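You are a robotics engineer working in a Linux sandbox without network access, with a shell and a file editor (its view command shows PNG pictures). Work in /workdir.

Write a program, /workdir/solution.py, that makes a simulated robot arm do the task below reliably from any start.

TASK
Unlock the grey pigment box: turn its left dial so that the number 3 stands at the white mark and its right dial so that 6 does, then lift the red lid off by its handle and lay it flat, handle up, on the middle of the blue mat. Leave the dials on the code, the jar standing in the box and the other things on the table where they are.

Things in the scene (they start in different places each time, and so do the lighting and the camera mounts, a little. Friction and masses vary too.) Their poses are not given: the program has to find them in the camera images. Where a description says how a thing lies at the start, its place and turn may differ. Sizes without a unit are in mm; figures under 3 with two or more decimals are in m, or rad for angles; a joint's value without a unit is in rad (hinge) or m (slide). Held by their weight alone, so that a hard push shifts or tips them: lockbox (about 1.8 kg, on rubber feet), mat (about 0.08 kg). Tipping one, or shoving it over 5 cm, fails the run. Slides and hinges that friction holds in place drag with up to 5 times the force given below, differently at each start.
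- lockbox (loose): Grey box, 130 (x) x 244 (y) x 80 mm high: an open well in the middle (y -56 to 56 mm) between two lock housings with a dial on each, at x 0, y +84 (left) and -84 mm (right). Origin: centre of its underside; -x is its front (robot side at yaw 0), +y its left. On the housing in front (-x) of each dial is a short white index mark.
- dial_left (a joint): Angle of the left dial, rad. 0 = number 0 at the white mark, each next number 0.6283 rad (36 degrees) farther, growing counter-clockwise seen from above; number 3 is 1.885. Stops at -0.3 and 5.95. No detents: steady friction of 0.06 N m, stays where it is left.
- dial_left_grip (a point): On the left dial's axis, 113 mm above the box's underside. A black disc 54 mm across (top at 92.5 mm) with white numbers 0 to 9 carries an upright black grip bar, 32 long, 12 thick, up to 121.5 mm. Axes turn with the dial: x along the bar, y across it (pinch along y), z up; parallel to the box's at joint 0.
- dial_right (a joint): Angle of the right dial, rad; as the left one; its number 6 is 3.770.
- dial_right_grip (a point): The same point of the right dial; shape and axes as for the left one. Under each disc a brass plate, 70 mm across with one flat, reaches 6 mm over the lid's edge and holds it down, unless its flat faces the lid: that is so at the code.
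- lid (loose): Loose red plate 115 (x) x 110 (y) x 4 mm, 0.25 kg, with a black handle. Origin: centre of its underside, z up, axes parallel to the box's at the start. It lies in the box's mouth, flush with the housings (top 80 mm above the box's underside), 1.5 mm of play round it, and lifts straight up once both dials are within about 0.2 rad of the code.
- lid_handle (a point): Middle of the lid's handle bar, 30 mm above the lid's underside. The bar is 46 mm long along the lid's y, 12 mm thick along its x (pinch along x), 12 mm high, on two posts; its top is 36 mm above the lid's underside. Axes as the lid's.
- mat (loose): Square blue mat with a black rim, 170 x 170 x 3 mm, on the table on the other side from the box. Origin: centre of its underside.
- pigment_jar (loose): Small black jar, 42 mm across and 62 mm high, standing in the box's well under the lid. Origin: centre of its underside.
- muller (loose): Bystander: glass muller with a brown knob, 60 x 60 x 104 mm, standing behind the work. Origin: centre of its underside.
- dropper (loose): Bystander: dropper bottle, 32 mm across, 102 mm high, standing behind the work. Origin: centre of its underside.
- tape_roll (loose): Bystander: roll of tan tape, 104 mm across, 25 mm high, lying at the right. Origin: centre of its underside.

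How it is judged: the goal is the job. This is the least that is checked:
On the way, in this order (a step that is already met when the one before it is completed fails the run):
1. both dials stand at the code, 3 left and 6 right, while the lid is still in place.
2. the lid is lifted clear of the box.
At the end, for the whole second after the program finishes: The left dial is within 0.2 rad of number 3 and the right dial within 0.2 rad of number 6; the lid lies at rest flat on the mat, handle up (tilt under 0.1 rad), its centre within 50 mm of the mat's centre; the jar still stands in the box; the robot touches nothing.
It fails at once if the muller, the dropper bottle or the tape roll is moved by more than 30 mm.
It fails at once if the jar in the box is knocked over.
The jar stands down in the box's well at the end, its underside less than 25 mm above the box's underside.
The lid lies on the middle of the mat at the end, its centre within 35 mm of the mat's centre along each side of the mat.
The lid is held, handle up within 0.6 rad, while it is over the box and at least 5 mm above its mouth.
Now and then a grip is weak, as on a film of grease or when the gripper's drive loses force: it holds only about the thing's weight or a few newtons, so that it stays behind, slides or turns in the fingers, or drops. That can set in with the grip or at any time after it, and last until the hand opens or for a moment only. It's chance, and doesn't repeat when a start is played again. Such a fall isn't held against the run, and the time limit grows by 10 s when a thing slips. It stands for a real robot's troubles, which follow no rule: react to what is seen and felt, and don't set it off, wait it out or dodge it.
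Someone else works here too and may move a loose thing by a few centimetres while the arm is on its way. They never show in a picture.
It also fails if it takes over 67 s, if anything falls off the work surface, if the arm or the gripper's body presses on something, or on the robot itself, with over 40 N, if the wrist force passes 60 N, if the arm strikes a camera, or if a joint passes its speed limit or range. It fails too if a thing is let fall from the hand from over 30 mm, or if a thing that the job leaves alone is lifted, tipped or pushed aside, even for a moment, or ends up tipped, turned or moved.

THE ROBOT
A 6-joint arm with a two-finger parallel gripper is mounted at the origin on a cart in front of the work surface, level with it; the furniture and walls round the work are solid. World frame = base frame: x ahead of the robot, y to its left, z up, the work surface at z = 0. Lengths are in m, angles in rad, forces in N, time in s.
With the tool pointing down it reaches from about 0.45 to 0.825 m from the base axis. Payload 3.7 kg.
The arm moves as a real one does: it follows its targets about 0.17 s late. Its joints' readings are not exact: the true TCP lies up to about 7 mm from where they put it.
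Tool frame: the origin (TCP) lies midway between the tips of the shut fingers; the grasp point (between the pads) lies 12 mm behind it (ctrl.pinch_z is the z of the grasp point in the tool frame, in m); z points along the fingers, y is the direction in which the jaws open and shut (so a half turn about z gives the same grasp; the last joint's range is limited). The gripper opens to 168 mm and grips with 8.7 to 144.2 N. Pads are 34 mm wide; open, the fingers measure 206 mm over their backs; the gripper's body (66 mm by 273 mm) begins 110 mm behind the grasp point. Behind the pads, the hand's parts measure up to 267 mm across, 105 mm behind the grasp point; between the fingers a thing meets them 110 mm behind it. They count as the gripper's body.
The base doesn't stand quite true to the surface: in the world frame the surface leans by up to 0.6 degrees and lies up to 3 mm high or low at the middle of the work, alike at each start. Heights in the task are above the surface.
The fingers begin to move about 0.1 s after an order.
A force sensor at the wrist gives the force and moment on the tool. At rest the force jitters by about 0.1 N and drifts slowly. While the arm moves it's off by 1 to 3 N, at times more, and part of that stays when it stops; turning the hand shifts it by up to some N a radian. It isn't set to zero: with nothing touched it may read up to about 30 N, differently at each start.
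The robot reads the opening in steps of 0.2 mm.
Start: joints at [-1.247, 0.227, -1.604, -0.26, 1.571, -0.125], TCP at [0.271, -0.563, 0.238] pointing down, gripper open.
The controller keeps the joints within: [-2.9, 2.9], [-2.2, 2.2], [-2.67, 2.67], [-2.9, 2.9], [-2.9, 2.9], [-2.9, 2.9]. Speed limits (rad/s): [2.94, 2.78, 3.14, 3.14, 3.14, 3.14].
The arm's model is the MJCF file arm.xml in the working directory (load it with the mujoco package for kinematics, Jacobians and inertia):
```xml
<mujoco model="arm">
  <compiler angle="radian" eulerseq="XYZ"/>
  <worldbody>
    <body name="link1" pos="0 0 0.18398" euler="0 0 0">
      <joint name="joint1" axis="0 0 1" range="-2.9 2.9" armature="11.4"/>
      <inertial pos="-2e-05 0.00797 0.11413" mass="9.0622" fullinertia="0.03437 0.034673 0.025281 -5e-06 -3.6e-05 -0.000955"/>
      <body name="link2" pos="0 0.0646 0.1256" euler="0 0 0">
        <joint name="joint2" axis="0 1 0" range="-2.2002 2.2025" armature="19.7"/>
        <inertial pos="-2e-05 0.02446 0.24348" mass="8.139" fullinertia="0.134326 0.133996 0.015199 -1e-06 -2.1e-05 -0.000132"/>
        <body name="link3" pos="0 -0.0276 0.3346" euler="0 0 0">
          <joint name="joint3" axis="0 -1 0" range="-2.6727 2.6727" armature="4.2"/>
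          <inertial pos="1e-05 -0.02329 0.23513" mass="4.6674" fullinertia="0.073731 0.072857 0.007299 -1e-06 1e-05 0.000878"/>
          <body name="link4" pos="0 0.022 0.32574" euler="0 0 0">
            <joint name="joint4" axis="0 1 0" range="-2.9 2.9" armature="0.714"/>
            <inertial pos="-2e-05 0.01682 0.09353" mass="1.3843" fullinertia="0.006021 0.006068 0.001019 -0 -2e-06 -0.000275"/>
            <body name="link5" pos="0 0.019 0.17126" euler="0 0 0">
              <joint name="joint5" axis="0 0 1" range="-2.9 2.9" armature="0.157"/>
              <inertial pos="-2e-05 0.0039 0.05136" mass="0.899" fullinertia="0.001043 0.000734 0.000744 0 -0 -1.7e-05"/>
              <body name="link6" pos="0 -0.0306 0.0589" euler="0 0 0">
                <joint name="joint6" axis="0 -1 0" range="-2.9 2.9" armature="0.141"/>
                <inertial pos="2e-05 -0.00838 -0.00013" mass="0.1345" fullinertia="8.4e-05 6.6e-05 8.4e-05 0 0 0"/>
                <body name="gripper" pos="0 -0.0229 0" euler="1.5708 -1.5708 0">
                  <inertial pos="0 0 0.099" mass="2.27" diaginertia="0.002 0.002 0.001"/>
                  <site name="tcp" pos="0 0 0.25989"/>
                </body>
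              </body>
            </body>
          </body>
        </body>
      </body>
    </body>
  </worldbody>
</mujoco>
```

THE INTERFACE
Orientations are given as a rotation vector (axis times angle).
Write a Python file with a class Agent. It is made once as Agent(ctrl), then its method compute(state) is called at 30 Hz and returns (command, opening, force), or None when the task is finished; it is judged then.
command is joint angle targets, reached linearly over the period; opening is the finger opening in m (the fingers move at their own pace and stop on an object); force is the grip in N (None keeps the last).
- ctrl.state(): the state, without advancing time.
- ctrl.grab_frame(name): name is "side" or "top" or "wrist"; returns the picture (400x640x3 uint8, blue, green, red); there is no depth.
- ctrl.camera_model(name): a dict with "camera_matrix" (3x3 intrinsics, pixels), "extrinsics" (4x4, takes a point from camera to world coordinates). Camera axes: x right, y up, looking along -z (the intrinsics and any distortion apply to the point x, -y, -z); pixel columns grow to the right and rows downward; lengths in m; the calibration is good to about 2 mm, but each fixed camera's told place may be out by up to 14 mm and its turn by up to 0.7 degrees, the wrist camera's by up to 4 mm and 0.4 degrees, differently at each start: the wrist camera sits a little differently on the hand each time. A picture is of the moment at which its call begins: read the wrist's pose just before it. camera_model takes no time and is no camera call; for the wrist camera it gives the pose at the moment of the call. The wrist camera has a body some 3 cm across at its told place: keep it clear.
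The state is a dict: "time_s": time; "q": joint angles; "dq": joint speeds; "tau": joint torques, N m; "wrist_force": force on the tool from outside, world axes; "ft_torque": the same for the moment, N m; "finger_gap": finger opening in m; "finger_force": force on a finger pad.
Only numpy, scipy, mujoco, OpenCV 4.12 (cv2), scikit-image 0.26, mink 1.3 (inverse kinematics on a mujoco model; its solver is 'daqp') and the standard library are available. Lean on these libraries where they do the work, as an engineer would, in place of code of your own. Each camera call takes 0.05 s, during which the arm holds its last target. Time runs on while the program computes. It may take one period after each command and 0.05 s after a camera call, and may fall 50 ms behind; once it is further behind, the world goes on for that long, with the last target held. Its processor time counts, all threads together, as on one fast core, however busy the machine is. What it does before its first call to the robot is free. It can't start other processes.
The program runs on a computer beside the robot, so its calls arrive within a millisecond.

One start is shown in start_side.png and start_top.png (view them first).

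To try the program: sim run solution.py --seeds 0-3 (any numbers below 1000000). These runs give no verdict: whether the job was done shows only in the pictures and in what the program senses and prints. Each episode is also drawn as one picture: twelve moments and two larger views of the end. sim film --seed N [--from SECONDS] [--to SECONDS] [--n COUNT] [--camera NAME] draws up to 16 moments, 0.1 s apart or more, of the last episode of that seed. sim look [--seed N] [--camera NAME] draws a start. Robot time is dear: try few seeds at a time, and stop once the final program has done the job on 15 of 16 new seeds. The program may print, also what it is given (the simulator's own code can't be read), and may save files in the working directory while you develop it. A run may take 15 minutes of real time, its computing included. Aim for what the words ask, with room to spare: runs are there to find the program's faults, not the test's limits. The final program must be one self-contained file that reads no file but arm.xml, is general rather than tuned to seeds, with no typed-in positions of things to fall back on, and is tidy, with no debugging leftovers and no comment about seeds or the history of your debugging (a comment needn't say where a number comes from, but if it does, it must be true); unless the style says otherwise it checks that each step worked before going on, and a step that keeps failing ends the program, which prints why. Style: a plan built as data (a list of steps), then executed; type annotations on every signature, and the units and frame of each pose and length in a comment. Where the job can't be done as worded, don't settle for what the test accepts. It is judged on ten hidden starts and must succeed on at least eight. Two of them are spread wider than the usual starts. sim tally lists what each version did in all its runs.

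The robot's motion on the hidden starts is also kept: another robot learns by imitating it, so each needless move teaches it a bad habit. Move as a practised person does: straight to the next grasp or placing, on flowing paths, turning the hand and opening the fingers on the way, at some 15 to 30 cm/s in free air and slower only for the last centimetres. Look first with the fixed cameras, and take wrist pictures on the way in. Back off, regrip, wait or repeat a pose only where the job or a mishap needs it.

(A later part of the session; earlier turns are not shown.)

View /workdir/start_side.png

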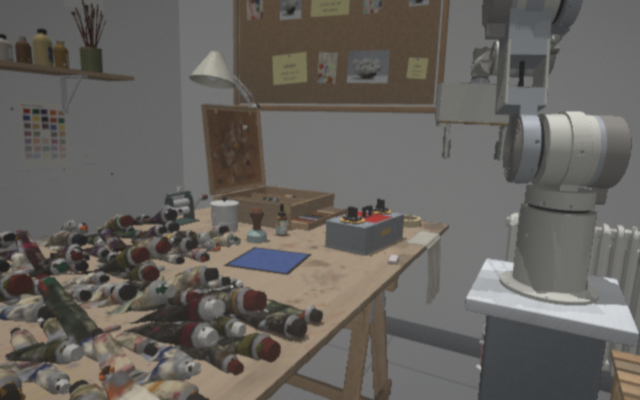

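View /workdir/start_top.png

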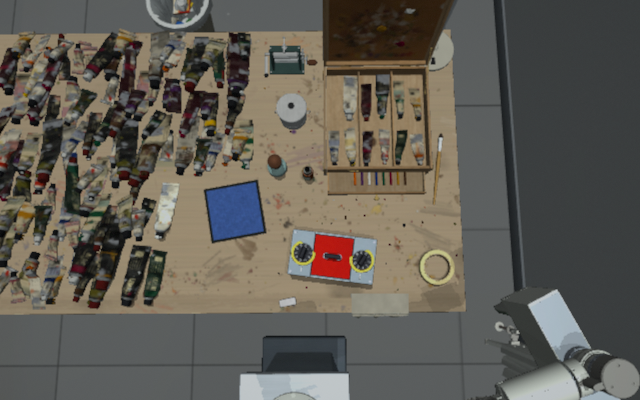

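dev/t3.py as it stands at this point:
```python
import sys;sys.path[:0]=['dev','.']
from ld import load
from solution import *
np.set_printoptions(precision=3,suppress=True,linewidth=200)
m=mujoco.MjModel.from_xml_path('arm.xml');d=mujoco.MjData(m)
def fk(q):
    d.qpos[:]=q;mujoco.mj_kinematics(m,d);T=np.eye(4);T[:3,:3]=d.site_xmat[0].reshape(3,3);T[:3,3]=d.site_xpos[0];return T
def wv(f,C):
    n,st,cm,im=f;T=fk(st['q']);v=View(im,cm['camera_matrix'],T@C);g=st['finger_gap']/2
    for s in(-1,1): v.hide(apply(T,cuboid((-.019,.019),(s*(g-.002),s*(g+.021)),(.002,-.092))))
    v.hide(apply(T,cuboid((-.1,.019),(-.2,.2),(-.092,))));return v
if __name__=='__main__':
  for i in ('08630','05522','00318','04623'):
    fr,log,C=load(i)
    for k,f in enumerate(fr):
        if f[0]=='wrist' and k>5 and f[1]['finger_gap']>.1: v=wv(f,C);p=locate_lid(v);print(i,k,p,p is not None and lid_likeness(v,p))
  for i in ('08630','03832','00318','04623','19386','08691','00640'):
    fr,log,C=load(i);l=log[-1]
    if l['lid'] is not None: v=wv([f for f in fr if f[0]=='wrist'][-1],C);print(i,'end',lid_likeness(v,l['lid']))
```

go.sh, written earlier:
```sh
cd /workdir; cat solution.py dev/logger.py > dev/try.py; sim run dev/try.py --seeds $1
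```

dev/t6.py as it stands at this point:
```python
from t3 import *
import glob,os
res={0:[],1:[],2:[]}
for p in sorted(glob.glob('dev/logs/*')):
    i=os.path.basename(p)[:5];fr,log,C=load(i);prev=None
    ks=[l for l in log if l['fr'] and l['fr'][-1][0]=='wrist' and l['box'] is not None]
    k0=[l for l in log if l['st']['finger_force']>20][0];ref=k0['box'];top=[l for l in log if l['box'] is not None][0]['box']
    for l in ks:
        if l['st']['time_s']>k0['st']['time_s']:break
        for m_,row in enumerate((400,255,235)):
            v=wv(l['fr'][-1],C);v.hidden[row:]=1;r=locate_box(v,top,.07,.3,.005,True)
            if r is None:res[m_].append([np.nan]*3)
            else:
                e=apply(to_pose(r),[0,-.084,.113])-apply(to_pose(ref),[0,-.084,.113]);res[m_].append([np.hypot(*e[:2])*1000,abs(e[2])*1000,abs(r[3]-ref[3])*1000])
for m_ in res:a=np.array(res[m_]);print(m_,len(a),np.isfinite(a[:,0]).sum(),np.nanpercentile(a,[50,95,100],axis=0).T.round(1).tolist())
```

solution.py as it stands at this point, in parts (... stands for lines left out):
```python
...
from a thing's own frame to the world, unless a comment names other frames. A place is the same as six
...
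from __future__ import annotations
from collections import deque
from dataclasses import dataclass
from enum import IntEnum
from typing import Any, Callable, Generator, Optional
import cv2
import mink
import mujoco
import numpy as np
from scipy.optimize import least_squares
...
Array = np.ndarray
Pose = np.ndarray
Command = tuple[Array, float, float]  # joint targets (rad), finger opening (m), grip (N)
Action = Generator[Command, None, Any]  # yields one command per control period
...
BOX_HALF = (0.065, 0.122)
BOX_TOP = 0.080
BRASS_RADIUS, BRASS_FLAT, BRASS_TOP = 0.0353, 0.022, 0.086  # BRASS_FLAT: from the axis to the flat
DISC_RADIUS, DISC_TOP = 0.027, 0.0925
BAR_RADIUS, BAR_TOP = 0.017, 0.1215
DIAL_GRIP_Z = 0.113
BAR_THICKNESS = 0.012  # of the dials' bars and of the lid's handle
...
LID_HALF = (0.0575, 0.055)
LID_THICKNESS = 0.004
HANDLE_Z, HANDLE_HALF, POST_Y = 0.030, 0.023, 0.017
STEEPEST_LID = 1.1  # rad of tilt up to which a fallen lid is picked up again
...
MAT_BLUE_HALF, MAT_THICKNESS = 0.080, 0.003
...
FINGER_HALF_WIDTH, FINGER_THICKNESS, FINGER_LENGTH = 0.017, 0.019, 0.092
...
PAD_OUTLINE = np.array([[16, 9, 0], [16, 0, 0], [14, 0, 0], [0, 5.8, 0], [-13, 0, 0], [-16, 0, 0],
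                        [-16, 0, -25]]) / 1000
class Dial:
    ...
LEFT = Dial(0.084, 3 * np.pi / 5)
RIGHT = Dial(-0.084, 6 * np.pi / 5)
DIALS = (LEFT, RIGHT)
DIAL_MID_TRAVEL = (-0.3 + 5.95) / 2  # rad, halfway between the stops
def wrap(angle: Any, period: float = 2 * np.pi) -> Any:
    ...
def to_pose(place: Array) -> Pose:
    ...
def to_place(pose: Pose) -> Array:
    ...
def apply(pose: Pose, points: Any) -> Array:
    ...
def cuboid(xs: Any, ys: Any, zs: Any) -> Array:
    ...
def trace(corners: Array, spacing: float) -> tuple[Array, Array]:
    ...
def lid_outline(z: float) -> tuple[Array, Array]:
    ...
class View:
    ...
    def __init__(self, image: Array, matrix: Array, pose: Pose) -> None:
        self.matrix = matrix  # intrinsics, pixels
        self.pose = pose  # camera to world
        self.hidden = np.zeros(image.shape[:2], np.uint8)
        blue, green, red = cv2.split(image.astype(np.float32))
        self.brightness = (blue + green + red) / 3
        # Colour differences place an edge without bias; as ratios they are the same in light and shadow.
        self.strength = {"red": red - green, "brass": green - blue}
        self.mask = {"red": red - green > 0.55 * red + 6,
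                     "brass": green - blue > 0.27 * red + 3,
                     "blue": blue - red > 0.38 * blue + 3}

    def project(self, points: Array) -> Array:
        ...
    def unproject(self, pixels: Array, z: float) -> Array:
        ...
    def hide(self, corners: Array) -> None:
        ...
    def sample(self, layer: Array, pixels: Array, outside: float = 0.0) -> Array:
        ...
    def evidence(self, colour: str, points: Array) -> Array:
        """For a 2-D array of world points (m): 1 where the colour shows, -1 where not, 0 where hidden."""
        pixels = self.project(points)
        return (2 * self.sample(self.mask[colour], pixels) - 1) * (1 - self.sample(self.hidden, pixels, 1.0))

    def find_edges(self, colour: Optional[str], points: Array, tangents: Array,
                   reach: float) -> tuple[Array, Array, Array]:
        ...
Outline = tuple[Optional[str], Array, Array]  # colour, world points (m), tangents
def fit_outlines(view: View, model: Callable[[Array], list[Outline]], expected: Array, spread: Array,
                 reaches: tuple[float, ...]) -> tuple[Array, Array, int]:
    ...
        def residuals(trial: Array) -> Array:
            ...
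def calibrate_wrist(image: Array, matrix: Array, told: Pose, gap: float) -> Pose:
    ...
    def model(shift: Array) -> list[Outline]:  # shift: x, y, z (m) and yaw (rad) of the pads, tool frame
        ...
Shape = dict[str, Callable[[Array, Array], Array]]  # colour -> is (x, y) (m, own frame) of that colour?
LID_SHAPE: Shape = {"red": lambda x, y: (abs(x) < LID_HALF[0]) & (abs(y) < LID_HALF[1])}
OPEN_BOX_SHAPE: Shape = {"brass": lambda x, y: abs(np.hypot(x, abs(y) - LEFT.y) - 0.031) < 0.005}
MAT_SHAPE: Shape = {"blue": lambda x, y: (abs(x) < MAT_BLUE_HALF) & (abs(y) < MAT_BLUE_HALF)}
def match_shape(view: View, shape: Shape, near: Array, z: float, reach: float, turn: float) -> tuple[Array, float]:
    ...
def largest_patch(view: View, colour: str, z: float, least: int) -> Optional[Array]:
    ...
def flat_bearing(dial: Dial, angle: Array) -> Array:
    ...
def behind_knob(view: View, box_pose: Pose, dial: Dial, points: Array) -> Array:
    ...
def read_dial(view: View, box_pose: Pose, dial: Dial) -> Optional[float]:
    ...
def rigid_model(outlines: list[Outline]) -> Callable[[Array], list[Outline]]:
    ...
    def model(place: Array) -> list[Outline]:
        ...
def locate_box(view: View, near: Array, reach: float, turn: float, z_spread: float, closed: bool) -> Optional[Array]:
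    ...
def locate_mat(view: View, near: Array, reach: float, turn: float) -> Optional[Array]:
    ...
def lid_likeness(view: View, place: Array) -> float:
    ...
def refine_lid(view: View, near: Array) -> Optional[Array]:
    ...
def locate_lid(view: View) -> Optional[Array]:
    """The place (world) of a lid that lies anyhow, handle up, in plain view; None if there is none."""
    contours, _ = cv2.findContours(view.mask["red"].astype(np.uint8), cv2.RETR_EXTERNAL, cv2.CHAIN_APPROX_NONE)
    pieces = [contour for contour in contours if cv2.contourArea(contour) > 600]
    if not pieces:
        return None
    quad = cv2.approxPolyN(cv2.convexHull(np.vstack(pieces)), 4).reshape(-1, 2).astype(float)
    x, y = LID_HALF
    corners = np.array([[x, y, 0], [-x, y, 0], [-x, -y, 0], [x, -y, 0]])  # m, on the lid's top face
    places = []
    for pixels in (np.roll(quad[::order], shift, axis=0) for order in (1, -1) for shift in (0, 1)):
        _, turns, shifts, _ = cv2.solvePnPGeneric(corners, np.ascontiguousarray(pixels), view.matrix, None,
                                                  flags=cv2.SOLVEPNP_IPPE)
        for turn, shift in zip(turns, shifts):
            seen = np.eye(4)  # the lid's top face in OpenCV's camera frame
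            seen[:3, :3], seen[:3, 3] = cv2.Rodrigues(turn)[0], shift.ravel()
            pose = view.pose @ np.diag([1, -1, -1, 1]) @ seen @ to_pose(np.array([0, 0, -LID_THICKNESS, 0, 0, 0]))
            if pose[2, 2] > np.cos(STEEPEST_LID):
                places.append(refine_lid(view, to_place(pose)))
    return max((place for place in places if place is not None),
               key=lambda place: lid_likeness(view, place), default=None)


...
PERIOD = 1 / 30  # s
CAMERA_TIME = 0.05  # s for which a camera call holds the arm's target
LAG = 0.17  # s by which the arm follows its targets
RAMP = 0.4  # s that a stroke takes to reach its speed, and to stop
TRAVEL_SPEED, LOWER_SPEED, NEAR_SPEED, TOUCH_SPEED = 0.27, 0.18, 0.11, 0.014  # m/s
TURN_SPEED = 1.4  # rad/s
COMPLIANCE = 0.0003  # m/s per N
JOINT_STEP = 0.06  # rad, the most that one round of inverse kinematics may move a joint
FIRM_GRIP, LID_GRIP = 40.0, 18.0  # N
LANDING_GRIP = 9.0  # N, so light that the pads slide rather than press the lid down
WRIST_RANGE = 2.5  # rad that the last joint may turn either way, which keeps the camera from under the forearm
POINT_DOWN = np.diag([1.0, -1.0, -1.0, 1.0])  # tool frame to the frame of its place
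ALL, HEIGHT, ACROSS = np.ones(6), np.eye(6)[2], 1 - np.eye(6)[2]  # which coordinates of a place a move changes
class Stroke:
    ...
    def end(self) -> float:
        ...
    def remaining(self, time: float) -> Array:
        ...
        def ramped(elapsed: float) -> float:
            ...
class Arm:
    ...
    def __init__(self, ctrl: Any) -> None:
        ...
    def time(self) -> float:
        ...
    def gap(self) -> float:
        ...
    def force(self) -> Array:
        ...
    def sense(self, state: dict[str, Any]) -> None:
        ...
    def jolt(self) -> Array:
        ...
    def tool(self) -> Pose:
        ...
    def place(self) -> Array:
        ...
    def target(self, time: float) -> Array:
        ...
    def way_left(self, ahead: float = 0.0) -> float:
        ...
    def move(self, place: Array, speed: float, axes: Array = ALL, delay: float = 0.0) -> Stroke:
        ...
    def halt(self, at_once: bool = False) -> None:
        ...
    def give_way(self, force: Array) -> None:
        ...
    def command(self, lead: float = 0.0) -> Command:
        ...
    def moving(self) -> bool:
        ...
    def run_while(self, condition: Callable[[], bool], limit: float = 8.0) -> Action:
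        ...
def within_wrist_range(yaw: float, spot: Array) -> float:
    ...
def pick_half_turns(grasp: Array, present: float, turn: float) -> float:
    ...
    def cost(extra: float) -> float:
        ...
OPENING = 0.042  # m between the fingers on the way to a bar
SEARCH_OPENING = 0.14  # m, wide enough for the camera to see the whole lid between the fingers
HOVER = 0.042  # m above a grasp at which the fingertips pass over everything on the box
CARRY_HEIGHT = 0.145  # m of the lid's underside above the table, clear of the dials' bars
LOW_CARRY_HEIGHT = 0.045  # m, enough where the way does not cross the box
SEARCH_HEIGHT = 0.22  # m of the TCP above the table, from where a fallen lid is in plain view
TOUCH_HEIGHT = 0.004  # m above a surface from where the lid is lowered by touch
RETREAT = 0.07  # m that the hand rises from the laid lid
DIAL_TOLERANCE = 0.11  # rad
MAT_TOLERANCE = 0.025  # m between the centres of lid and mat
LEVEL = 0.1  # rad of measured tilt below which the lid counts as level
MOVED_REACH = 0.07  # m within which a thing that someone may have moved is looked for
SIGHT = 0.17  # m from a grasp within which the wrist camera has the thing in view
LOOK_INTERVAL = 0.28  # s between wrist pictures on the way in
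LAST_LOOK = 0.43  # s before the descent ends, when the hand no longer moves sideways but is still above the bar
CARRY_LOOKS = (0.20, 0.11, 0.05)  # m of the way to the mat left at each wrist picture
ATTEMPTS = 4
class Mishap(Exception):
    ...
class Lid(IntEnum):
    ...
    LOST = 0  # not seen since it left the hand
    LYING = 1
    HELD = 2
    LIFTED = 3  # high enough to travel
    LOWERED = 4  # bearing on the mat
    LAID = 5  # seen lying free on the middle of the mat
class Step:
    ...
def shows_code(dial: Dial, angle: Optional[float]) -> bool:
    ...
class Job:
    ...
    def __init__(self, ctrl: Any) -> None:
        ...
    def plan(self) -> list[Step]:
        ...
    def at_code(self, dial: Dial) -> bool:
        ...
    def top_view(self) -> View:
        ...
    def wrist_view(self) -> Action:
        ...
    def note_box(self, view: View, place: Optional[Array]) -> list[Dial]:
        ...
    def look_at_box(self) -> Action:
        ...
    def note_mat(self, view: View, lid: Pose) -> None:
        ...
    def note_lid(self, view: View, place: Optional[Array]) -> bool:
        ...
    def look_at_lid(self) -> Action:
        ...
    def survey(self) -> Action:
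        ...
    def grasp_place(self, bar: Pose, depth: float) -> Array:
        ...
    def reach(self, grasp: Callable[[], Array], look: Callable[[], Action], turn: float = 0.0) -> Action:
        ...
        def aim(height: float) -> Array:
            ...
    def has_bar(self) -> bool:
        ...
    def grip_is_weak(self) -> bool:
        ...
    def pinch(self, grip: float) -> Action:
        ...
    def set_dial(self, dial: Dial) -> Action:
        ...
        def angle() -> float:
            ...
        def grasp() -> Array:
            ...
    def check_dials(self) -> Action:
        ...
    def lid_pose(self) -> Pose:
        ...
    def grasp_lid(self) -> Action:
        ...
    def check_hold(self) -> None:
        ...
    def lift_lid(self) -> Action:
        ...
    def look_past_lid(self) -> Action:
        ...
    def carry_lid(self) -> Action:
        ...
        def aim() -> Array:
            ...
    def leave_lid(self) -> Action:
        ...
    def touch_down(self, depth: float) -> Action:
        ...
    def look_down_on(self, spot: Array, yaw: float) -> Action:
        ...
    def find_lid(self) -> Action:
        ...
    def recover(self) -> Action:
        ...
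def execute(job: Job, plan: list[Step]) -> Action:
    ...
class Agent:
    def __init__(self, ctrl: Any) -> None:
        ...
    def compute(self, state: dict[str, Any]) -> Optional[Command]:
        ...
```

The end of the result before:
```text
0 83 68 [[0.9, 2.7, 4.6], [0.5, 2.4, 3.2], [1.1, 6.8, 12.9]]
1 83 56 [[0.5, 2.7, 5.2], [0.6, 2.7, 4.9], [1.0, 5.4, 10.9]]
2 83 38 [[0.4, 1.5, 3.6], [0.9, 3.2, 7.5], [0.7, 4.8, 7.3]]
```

```bash
cd /workdir; sim run solution.py --seeds 100-107 | tee dev/f1.txt
```

```text
seed 100: ran (16.4 s)
  peaks (forces smoothed over 0.04 s; joint_speed as a share of its limit): {'wrist_N': 17.61, 'joint_speed': 0.62}
  printed:
    Done: the dials are on the code and the lid lies on the mat.
seed 101: ran (14.95 s, 0.05 s of it while the program computed)
  peaks (forces smoothed over 0.04 s; joint_speed as a share of its limit): {'wrist_N': 19.43, 'joint_speed': 0.45}
  printed:
    Done: the dials are on the code and the lid lies on the mat.
seed 102: ran (14.85 s, 0.08 s of it while the program computed)
  peaks (forces smoothed over 0.04 s; joint_speed as a share of its limit): {'wrist_N': 23.01, 'joint_speed': 0.64}; upsets: ['mat was moved 26 mm at 10.6 s']
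  printed:
    Done: the dials are on the code and the lid lies on the mat.
seed 103: ran (16.03 s)
  peaks (forces smoothed over 0.04 s; joint_speed as a share of its limit): {'wrist_N': 19.8, 'joint_speed': 0.63}; upsets: ['mat was moved 18 mm at 2.1 s']
  printed:
    Done: the dials are on the code and the lid lies on the mat.
seed 104: ran (15.94 s, 0.06 s of it while the program computed)
  peaks (forces smoothed over 0.04 s; joint_speed as a share of its limit): {'wrist_N': 20.81, 'joint_speed': 0.49}
  printed:
    Done: the dials are on the code and the lid lies on the mat.
seed 105: ran (15.96 s, 0.19 s of it while the program computed)
  peaks (forces smoothed over 0.04 s; joint_speed as a share of its limit): {'wrist_N': 19.76, 'joint_speed': 0.69}; upsets: ['mat was moved 29 mm at 2.0 s']
  printed:
    Done: the dials are on the code and the lid lies on the mat.
seed 106: ran (15.9 s, 0.13 s of it while the program computed)
  peaks (forces smoothed over 0.04 s; joint_speed as a share of its limit): {'wrist_N': 21.86, 'joint_speed': 0.51}
  printed:
    Done: the dials are on the code and the lid lies on the mat.
seed 107: ran (15.37 s, 0.17 s of it while the program computed)
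  peaks (forces smoothed over 0.04 s; joint_speed as a share of its limit): {'wrist_N': 20.55, 'joint_speed': 0.65}
  printed:
    Done: the dials are on the code and the lid lies on the mat.
seed 100 drawn, picture: /workdir/pics/film_40_100.png
seed 101 drawn, picture: /workdir/pics/film_40_101.png
seed 102 drawn, picture: /workdir/pics/film_40_102.png
seed 103 drawn, picture: /workdir/pics/film_40_103.png
seed 104 drawn, picture: /workdir/pics/film_40_104.png
seed 105 drawn, picture: /workdir/pics/film_40_105.png
seed 106 drawn, picture: /workdir/pics/film_40_106.png
seed 107 drawn, picture: /workdir/pics/film_40_107.png
8 run
```

```bash
cd /workdir; sim run solution.py --seeds 108-115 | tee dev/f2.txt | grep -v drawn; python - <<'E'
import cv2,numpy as np,re
ps=re.findall(r'picture: (\S+)',open('dev/f1.txt').read()+open('dev/f2.txt').read());t=[]
for p in ps:
    im=cv2.imread(p)[675:];a=cv2.resize(im[:340,100:500],(300,255));b=cv2.resize(im[190:360,730:1050],(480,255),interpolation=cv2.INTER_CUBIC)
    cv2.putText(a,p[-7:-4],(5,20),0,.7,(0,255,255),2);t.append(np.hstack([a,b]))
for n,k in(('a',0),('b',8)):cv2.imwrite(f'dev/{n}.png',np.vstack([np.hstack(t[i:i+2]) for i in range(k,k+8,2)]))
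E
```

View /workdir/dev/a.png

View /workdir/dev/b.png

```text
seed 108: ran (15.9 s)
  peaks (forces smoothed over 0.04 s; joint_speed as a share of its limit): {'wrist_N': 19.33, 'joint_speed': 0.59}; upsets: ['mat was moved 27 mm at 1.5 s']
  printed:
    Done: the dials are on the code and the lid lies on the mat.
seed 109: ran (16.47 s, 0.05 s of it while the program computed)
  peaks (forces smoothed over 0.04 s; joint_speed as a share of its limit): {'wrist_N': 19.94, 'joint_speed': 0.45}
  printed:
    Done: the dials are on the code and the lid lies on the mat.
seed 110: ran (14.43 s)
  peaks (forces smoothed over 0.04 s; joint_speed as a share of its limit): {'wrist_N': 20.6, 'joint_speed': 0.57}
  printed:
    Done: the dials are on the code and the lid lies on the mat.
seed 111: ran (15.4 s)
  peaks (forces smoothed over 0.04 s; joint_speed as a share of its limit): {'wrist_N': 20.75, 'joint_speed': 0.64}
  printed:
    Done: the dials are on the code and the lid lies on the mat.
seed 112: ran (15.96 s, 0.06 s of it while the program computed)
  peaks (forces smoothed over 0.04 s; joint_speed as a share of its limit): {'wrist_N': 19.39, 'joint_speed': 0.63}
  printed:
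    Done: the dials are on the code and the lid lies on the mat.
seed 113: ran (14.85 s, 0.05 s of it while the program computed)
  peaks (forces smoothed over 0.04 s; joint_speed as a share of its limit): {'wrist_N': 18.67, 'joint_speed': 0.62}
  printed:
    Done: the dials are on the code and the lid lies on the mat.
seed 114: ran (14.56 s, 0.06 s of it while the program computed)
  peaks (forces smoothed over 0.04 s; joint_speed as a share of its limit): {'wrist_N': 18.74, 'joint_speed': 0.6}
  printed:
    Done: the dials are on the code and the lid lies on the mat.
seed 115: ran (14.77 s, 0.11 s of it while the program computed)
  peaks (forces smoothed over 0.04 s; joint_speed as a share of its limit): {'wrist_N': 19.2, 'joint_speed': 0.56}
  printed:
    Done: the dials are on the code and the lid lies on the mat.
8 run
```

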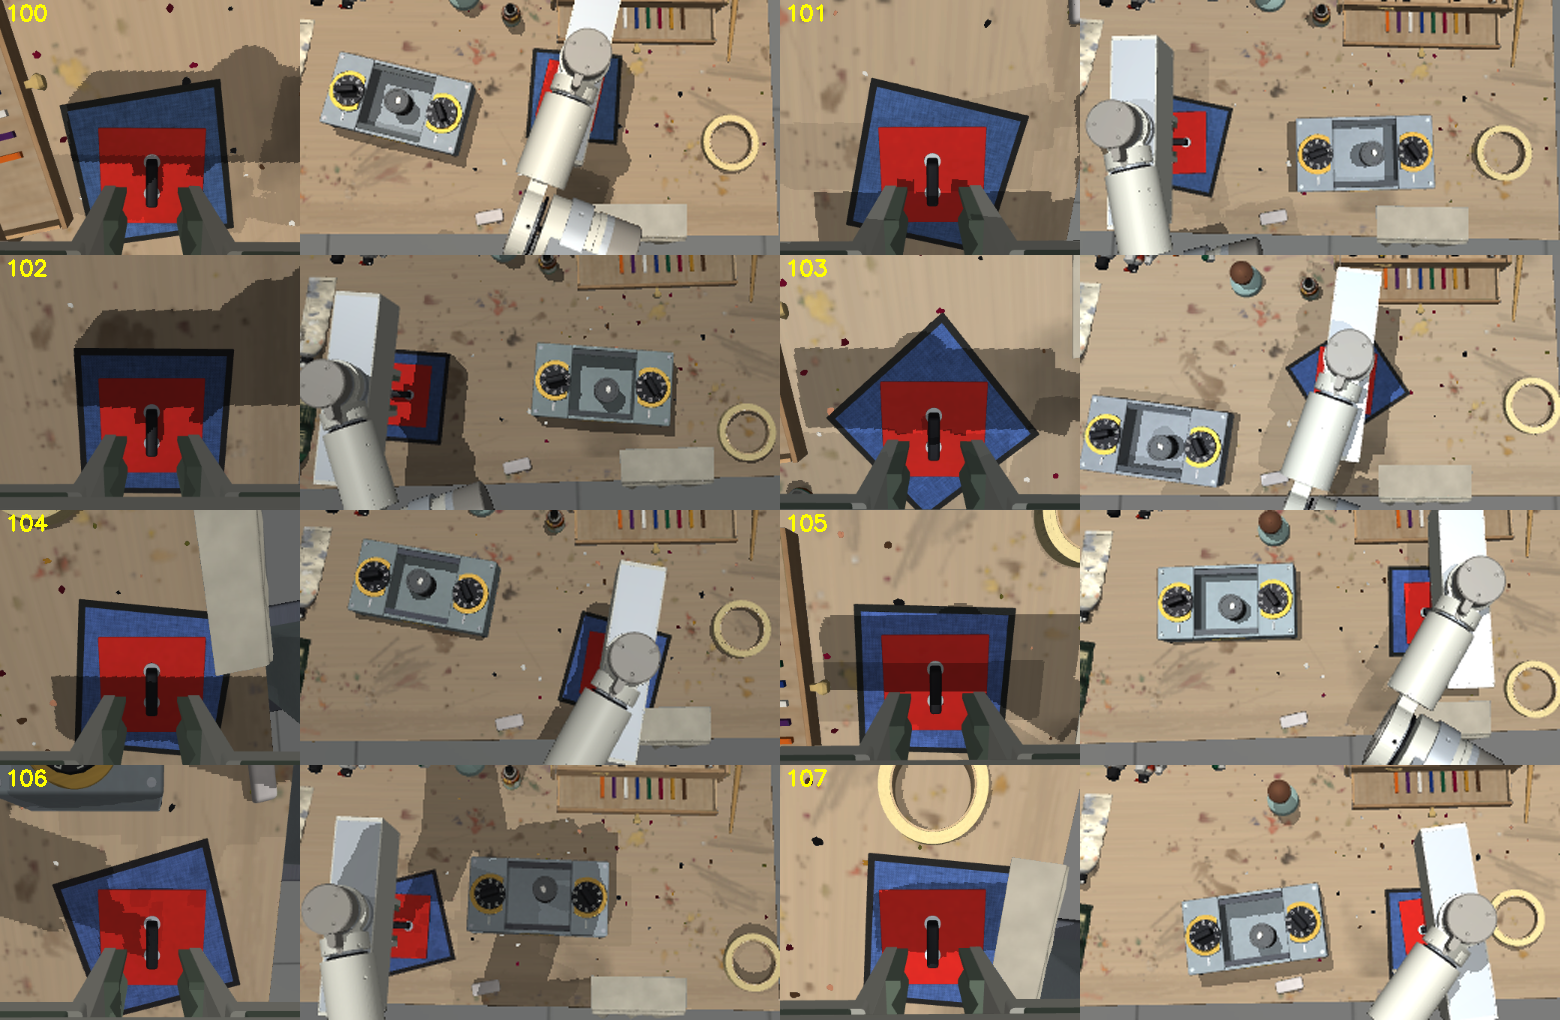

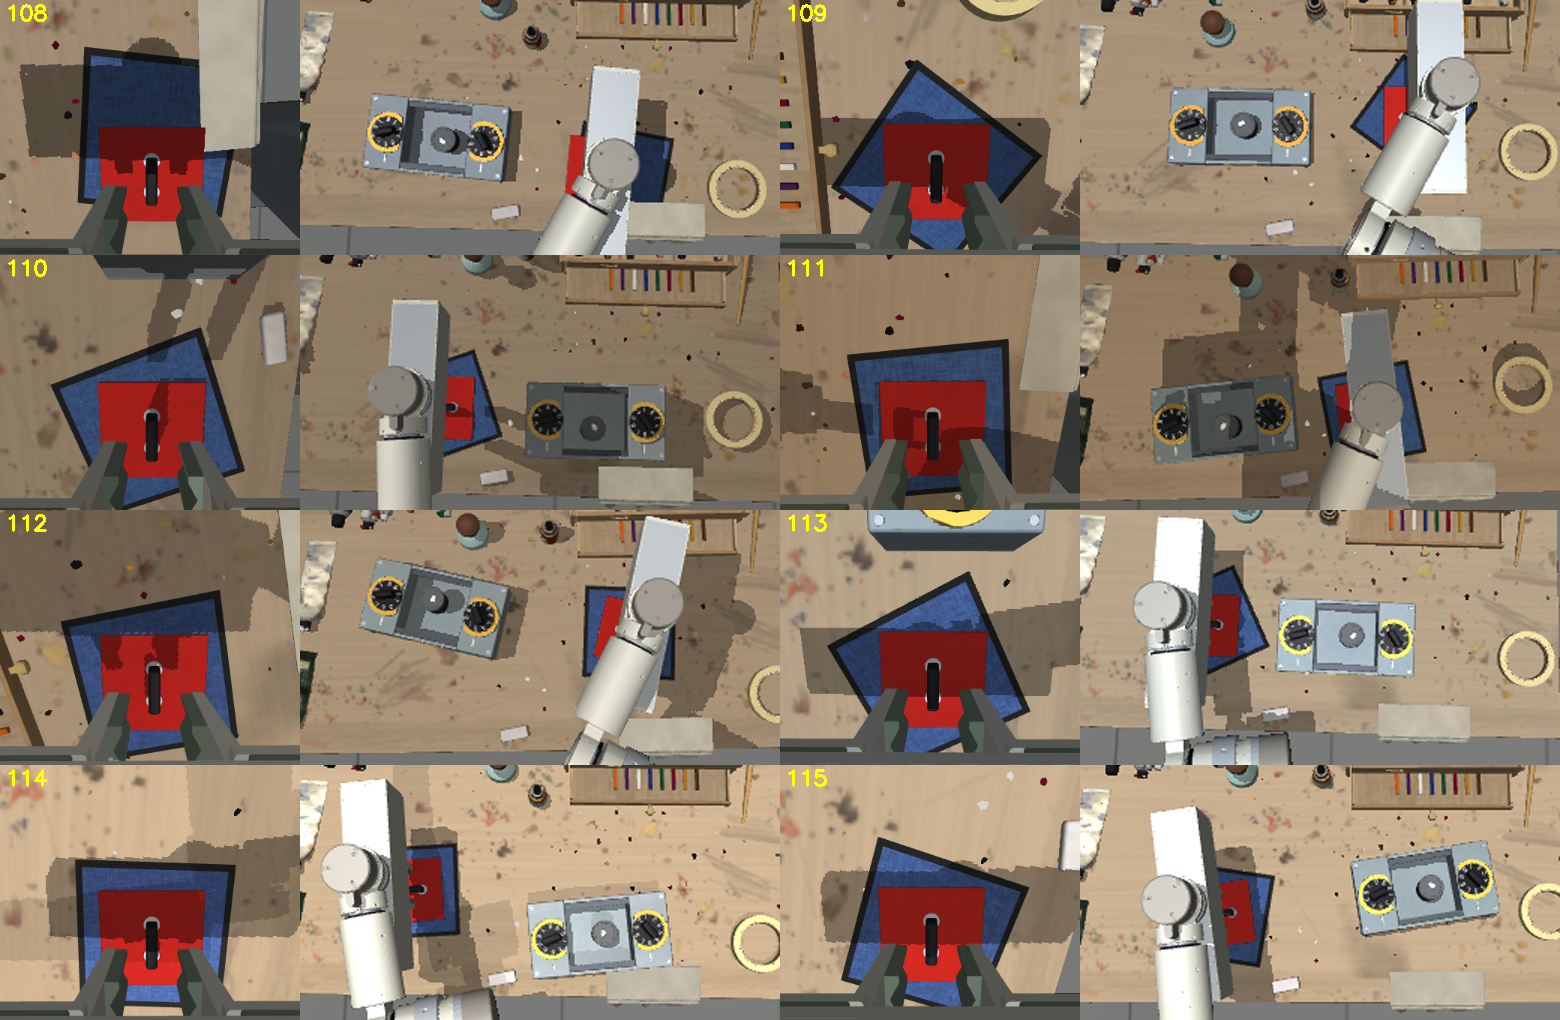

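```bash
cd /workdir; sh dev/go.sh 108 | tee dev/out.txt; I=$(grep ' log ' dev/out.txt | awk '{print $2}'); cat > dev/t7.py <<'E'
from t3 import *
fr,log,C=load(sys.argv[1]);t=[]
for l in log:
    if l['fr'] and l['mat'] is not None: print(l['nf']-1,round(l['st']['time_s'],1),l['stage'],l['mat'][:4])
for f in fr[-6:]:
    v=wv(f,C);im=f[3].copy();t.append(np.hstack([im,np.dstack([v.mask['blue']*255,v.mask['brass']*255,v.mask['red']*255]).astype('u1')])[:300])
print(fr[-1][3][120,300:310],fr[-1][3][100,280:285])
cv2.imwrite('dev/a.png',np.vstack(t))
E
python dev/t7.py $I
```

View /workdir/dev/a.png

```text
seed 108: ran (15.96 s, 0.19 s of it while the program computed)
  peaks (forces smoothed over 0.04 s; joint_speed as a share of its limit): {'wrist_N': 16.98, 'joint_speed': 0.59}; upsets: ['mat was moved 27 mm at 1.6 s']
  printed:
    log 16581
    Done: the dials are on the code and the lid lies on the mat.
    end angles [ 0.015  -0.0024] lid-mat [ 5.7191 19.9477  3.5538] box [ 0.4801  0.1372 -0.0033 -0.0861] mat [ 0.4254 -0.1635]
seed 108 drawn, picture: /workdir/pics/film_49_108.png
1 run
1 0.2 1 [ 0.443 -0.176  0.    -0.196]
2 2.3 1 [ 0.419 -0.188 -0.    -0.196]
3 2.7 1 [ 0.449 -0.197  0.001 -0.196]
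4 3.2 1 [ 0.419 -0.194 -0.004 -0.196]
5 5.3 1 [ 0.419 -0.194 -0.004 -0.196]
6 5.9 1 [ 0.419 -0.194 -0.004 -0.196]
7 6.6 1 [ 0.419 -0.194 -0.004 -0.196]
8 8.6 1 [ 0.419 -0.194 -0.004 -0.196]
9 9.1 1 [ 0.419 -0.194 -0.004 -0.196]
10 9.6 1 [ 0.419 -0.194 -0.004 -0.196]
11 10.9 3 [ 0.419 -0.194 -0.004 -0.196]
12 11.9 3 [ 0.422 -0.194 -0.003 -0.196]
13 12.4 3 [ 0.431 -0.143 -0.003 -0.396]
14 12.8 3 [ 0.431 -0.143 -0.003 -0.396]
15 14.5 4 [ 0.431 -0.143 -0.003 -0.396]
[[80 54 42]
 [82 55 45]
 [80 53 42]
 [80 52 42]
 [81 55 44]
 [78 52 42]
 [78 53 43]
 [75 52 42]
 [75 52 42]
 [75 51 41]] [[86 59 47]
 [87 60 46]
 [89 62 47]
 [86 58 44]
 [83 57 44]]
```

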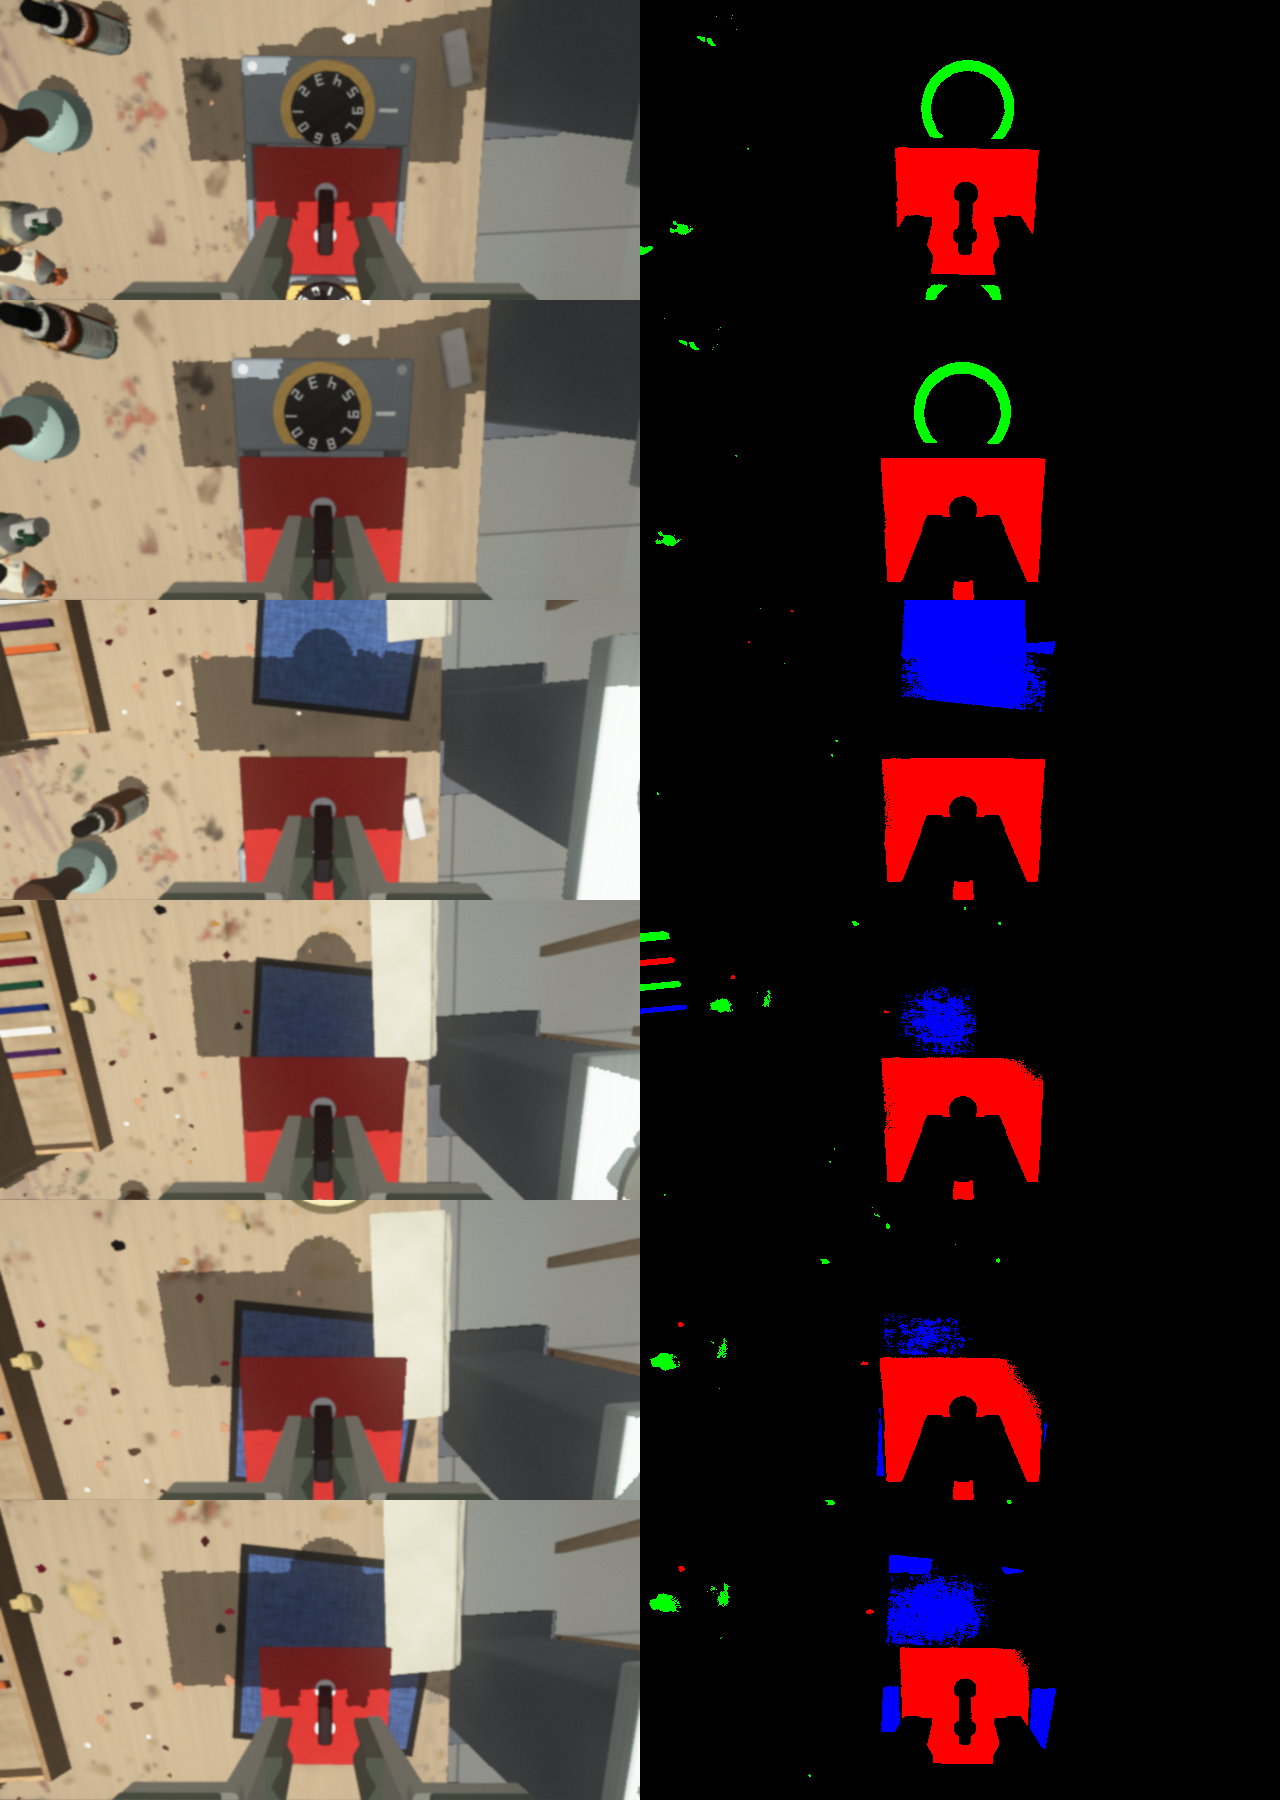

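```bash
cd /workdir; python - <<'E'
s=open('solution.py').read()
def rep(a,b):
    global s
    assert s.count(a)==1,(s.count(a),a);s=s.replace(a,b)
rep("0.55 * red + 6","0.47 * red + 5")
rep('''blue - red > 0.38 * blue + 3}
''','''blue - red > 0.28 * blue + 3}
        # Glare greys the mat and a cloth may cover it, so only the table's own warm colour counts against it.
        self.against = {"red": ~self.mask["red"], "brass": ~self.mask["brass"], "blue": red - blue > 0.17 * red}
''')
rep('''-1 where not, 0 where hidden."""
        pixels = self.project(points)
        return (2 * self.sample(self.mask[colour], pixels) - 1) * (1 - self.sample(self.hidden, pixels, 1.0))''','''-1 where not, 0 where unknown."""
        pixels = self.project(points)
        visible = 1 - self.sample(self.hidden, pixels, 1.0)
        return visible * (self.sample(self.mask[colour], pixels) - self.sample(self.against[colour], pixels))''')
rep("""    pieces = [contour for contour in contours if cv2.contourArea(contour) > 600]
    if not pieces:
        return None
    quad = cv2.approxPolyN(cv2.convexHull(np.vstack(pieces)), 4)""","""    plate = max(contours, key=cv2.contourArea, default=None)
    if plate is None or cv2.contourArea(plate) < 1500:
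        return None
    quad = cv2.approxPolyN(cv2.convexHull(plate), 4)""")
open('solution.py','w').write(s)
E
cat > dev/t8.py <<'E'
from t3 import *
import glob,os
tiles=[]
for p in sorted(glob.glob('dev/logs/*')):
    i=os.path.basename(p)[:5];fr,log,C=load(i)
    if 'stage' not in log[-1]: continue
    top=[f for f in fr if f[0]=='top'][0];v=View(top[3],top[2]['camera_matrix'],top[2]['extrinsics'])
    M=locate_mat(v,np.r_[largest_patch(v,'blue',.003,300),0,0,0,0],.012,np.pi/4);b=locate_box(v,np.r_[largest_patch(v,'red',.08,300),0,0,0,0],.012,1.5,1e-5,True)
    ang=[read_dial(v,to_pose(b),D) for D in DIALS];tr=[M[:2].copy()]
    for l in log:
        if not l['fr'] or l['fr'][-1][0]!='wrist' or l['box'] is None: continue
        f=l['fr'][-1];v=wv(f,C);T=fk(f[1]['q'])
        if l['held'] is None and np.count_nonzero(v.mask['blue'])<8000: continue
        x,y=np.array(LID_HALF)+.003
        L=to_pose(l['lid']) if l['stage']>3 else T@l['held'] if l['held'] is not None else None
        if L is not None: v.hide(apply(L,cuboid((-x,x),(-y,y),(0,.004))))
        x,y=BOX_HALF;v.hide(apply(to_pose(l['box']),cuboid((-x,x),(-y,y),(0,.08))))
        r=locate_mat(v,np.r_[M[:2],l['box'][2],M[3:]],.07,.2)
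        if r is not None:M=r;tr.append(M[:2].copy())
    e=[round(np.linalg.norm((locate_mat(v,M+np.r_[.04*np.cos(a),.04*np.sin(a),0,0,0,0],.07,.2)-M)[:2])*1000) for a in range(6)]
    print(i,np.array(ang,float),[round(np.linalg.norm(t-M[:2])*1000) for t in tr],'vs old',round(np.linalg.norm((M-log[-1]['mat'])[:2])*1000),e)
    im=f[3].copy();cv2.polylines(im,[v.project(apply(to_pose(M),[[.085,.085,.003],[-.085,.085,.003],[-.085,-.085,.003],[.085,-.085,.003]])).astype('i4')],1,(0,255,0),1);tiles.append(im[20:300,170:470])
tiles+=[tiles[0]*0]*(-len(tiles)%6);cv2.imwrite('dev/a.png',np.vstack([np.hstack(tiles[k:k+6]) for k in range(0,len(tiles),6)]))
E
python dev/t8.py; python dev/t6.py; python dev/t3.py; awk 'length>120' solution.py
```

View /workdir/dev/a.png

```text
01311 [2.72  2.668] [6, 3, 0, 0, 3, 3, 0, 3, 3, 3, 0, 0, 3, 0] vs old 4 [1, 1, 1, 2, 1, 2]
03187 [2.982 2.546] [17, 8, 4, 3, 0, 0] vs old 0 [1, 2, 1, 1, 1, 2]
03294 [2.895 2.703] [43, 38, 7, 3, 0, 0, 0] vs old 3 [1, 1, 1, 1, 1, 2]
03765 [2.703 2.616] [9, 4, 3, 3, 3, 3, 3, 7, 8, 4, 3, 3, 0, 0] vs old 3 [3, 1, 2, 3, 3, 1]
04979 [3.296 2.371] [40, 35, 3, 3, 3, 0] vs old 3 [2, 2, 2, 1, 4, 2]
07157 [3.157 2.79 ] [3, 3, 3, 4, 4, 0, 0, 0] vs old 3 [1, 1, 2, 1, 1, 1]
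07806 [2.685 2.458] [23, 3, 3, 3, 3, 0, 0] vs old 0 [3, 2, 3, 1, 3, 1]
08102 [2.633 2.65 ] [17, 3, 7, 6, 7, 3, 0, 0] vs old 4 [2, 2, 2, 1, 2, 1]
08887 [2.581 2.616] [7, 3, 0, 4, 4, 3, 0, 0] vs old 3 [1, 1, 1, 1, 1, 1]
09381 [3.017 2.546] [17, 4, 3, 3, 7, 7, 3, 0] vs old 0 [2, 1, 2, 1, 1, 1]
10578 [2.86  2.493] [23, 0, 0, 0, 3, 3, 3, 3, 4, 3, 0, 3, 0, 0, 0] vs old 3 [1, 1, 1, 1, 1, 2]
12582 [2.755 2.703] [13, 11, 4, 0, 0] vs old 3 [2, 1, 2, 1, 2, 1]
13769 [2.616 2.895] [11, 3, 3, 3, 6, 0, 3, 0, 0] vs old 0 [1, 2, 1, 1, 1, 3]
16581 [2.912 2.563] [27, 0, 0, 3, 3, 0, 0, 0] vs old 25 [1, 1, 1, 1, 1, 1]
17909 [3.069 2.86 ] [22, 18, 0, 0] vs old 3 [1, 1, 1, 1, 1, 1]
18422 [3.244 2.406] [30, 26, 26, 24, 3, 0, 4, 4, 4, 0] vs old 3 [2, 2, 2, 3, 2, 1]
22517 [3.017 2.982] [28, 3, 3, 6, 6, 6, 6, 7, 3, 3, 3, 4, 0] vs old 3 [1, 2, 1, 1, 1, 2]
0 86 70 [[0.9, 2.8, 4.6], [0.6, 2.6, 4.5], [1.0, 6.0, 12.9]]
1 86 59 [[0.5, 2.6, 5.1], [0.6, 2.3, 3.6], [1.0, 5.8, 10.9]]
2 86 40 [[0.4, 1.6, 3.1], [1.0, 3.0, 4.0], [0.8, 6.5, 7.3]]
08630 17 None False
08630 24 None False
08630 32 None False
05522 15 None False
05522 16 None False
05522 17 None False
05522 18 None False
05522 19 None False
05522 20 None False
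05522 21 None False
00318 16 [ 0.358  0.126 -0.005 -1.878 -0.008  0.007] 0.9999995
04623 15 [ 0.507  0.041 -0.007  2.992  0.007  0.001] 0.99999976
08630 end -0.9999999
03832 end 0.99999976
00318 end 0.99999976
04623 end 0.99999976
19386 end 0.99999976
08691 end 0.99999976
00640 end 0.99999976
```

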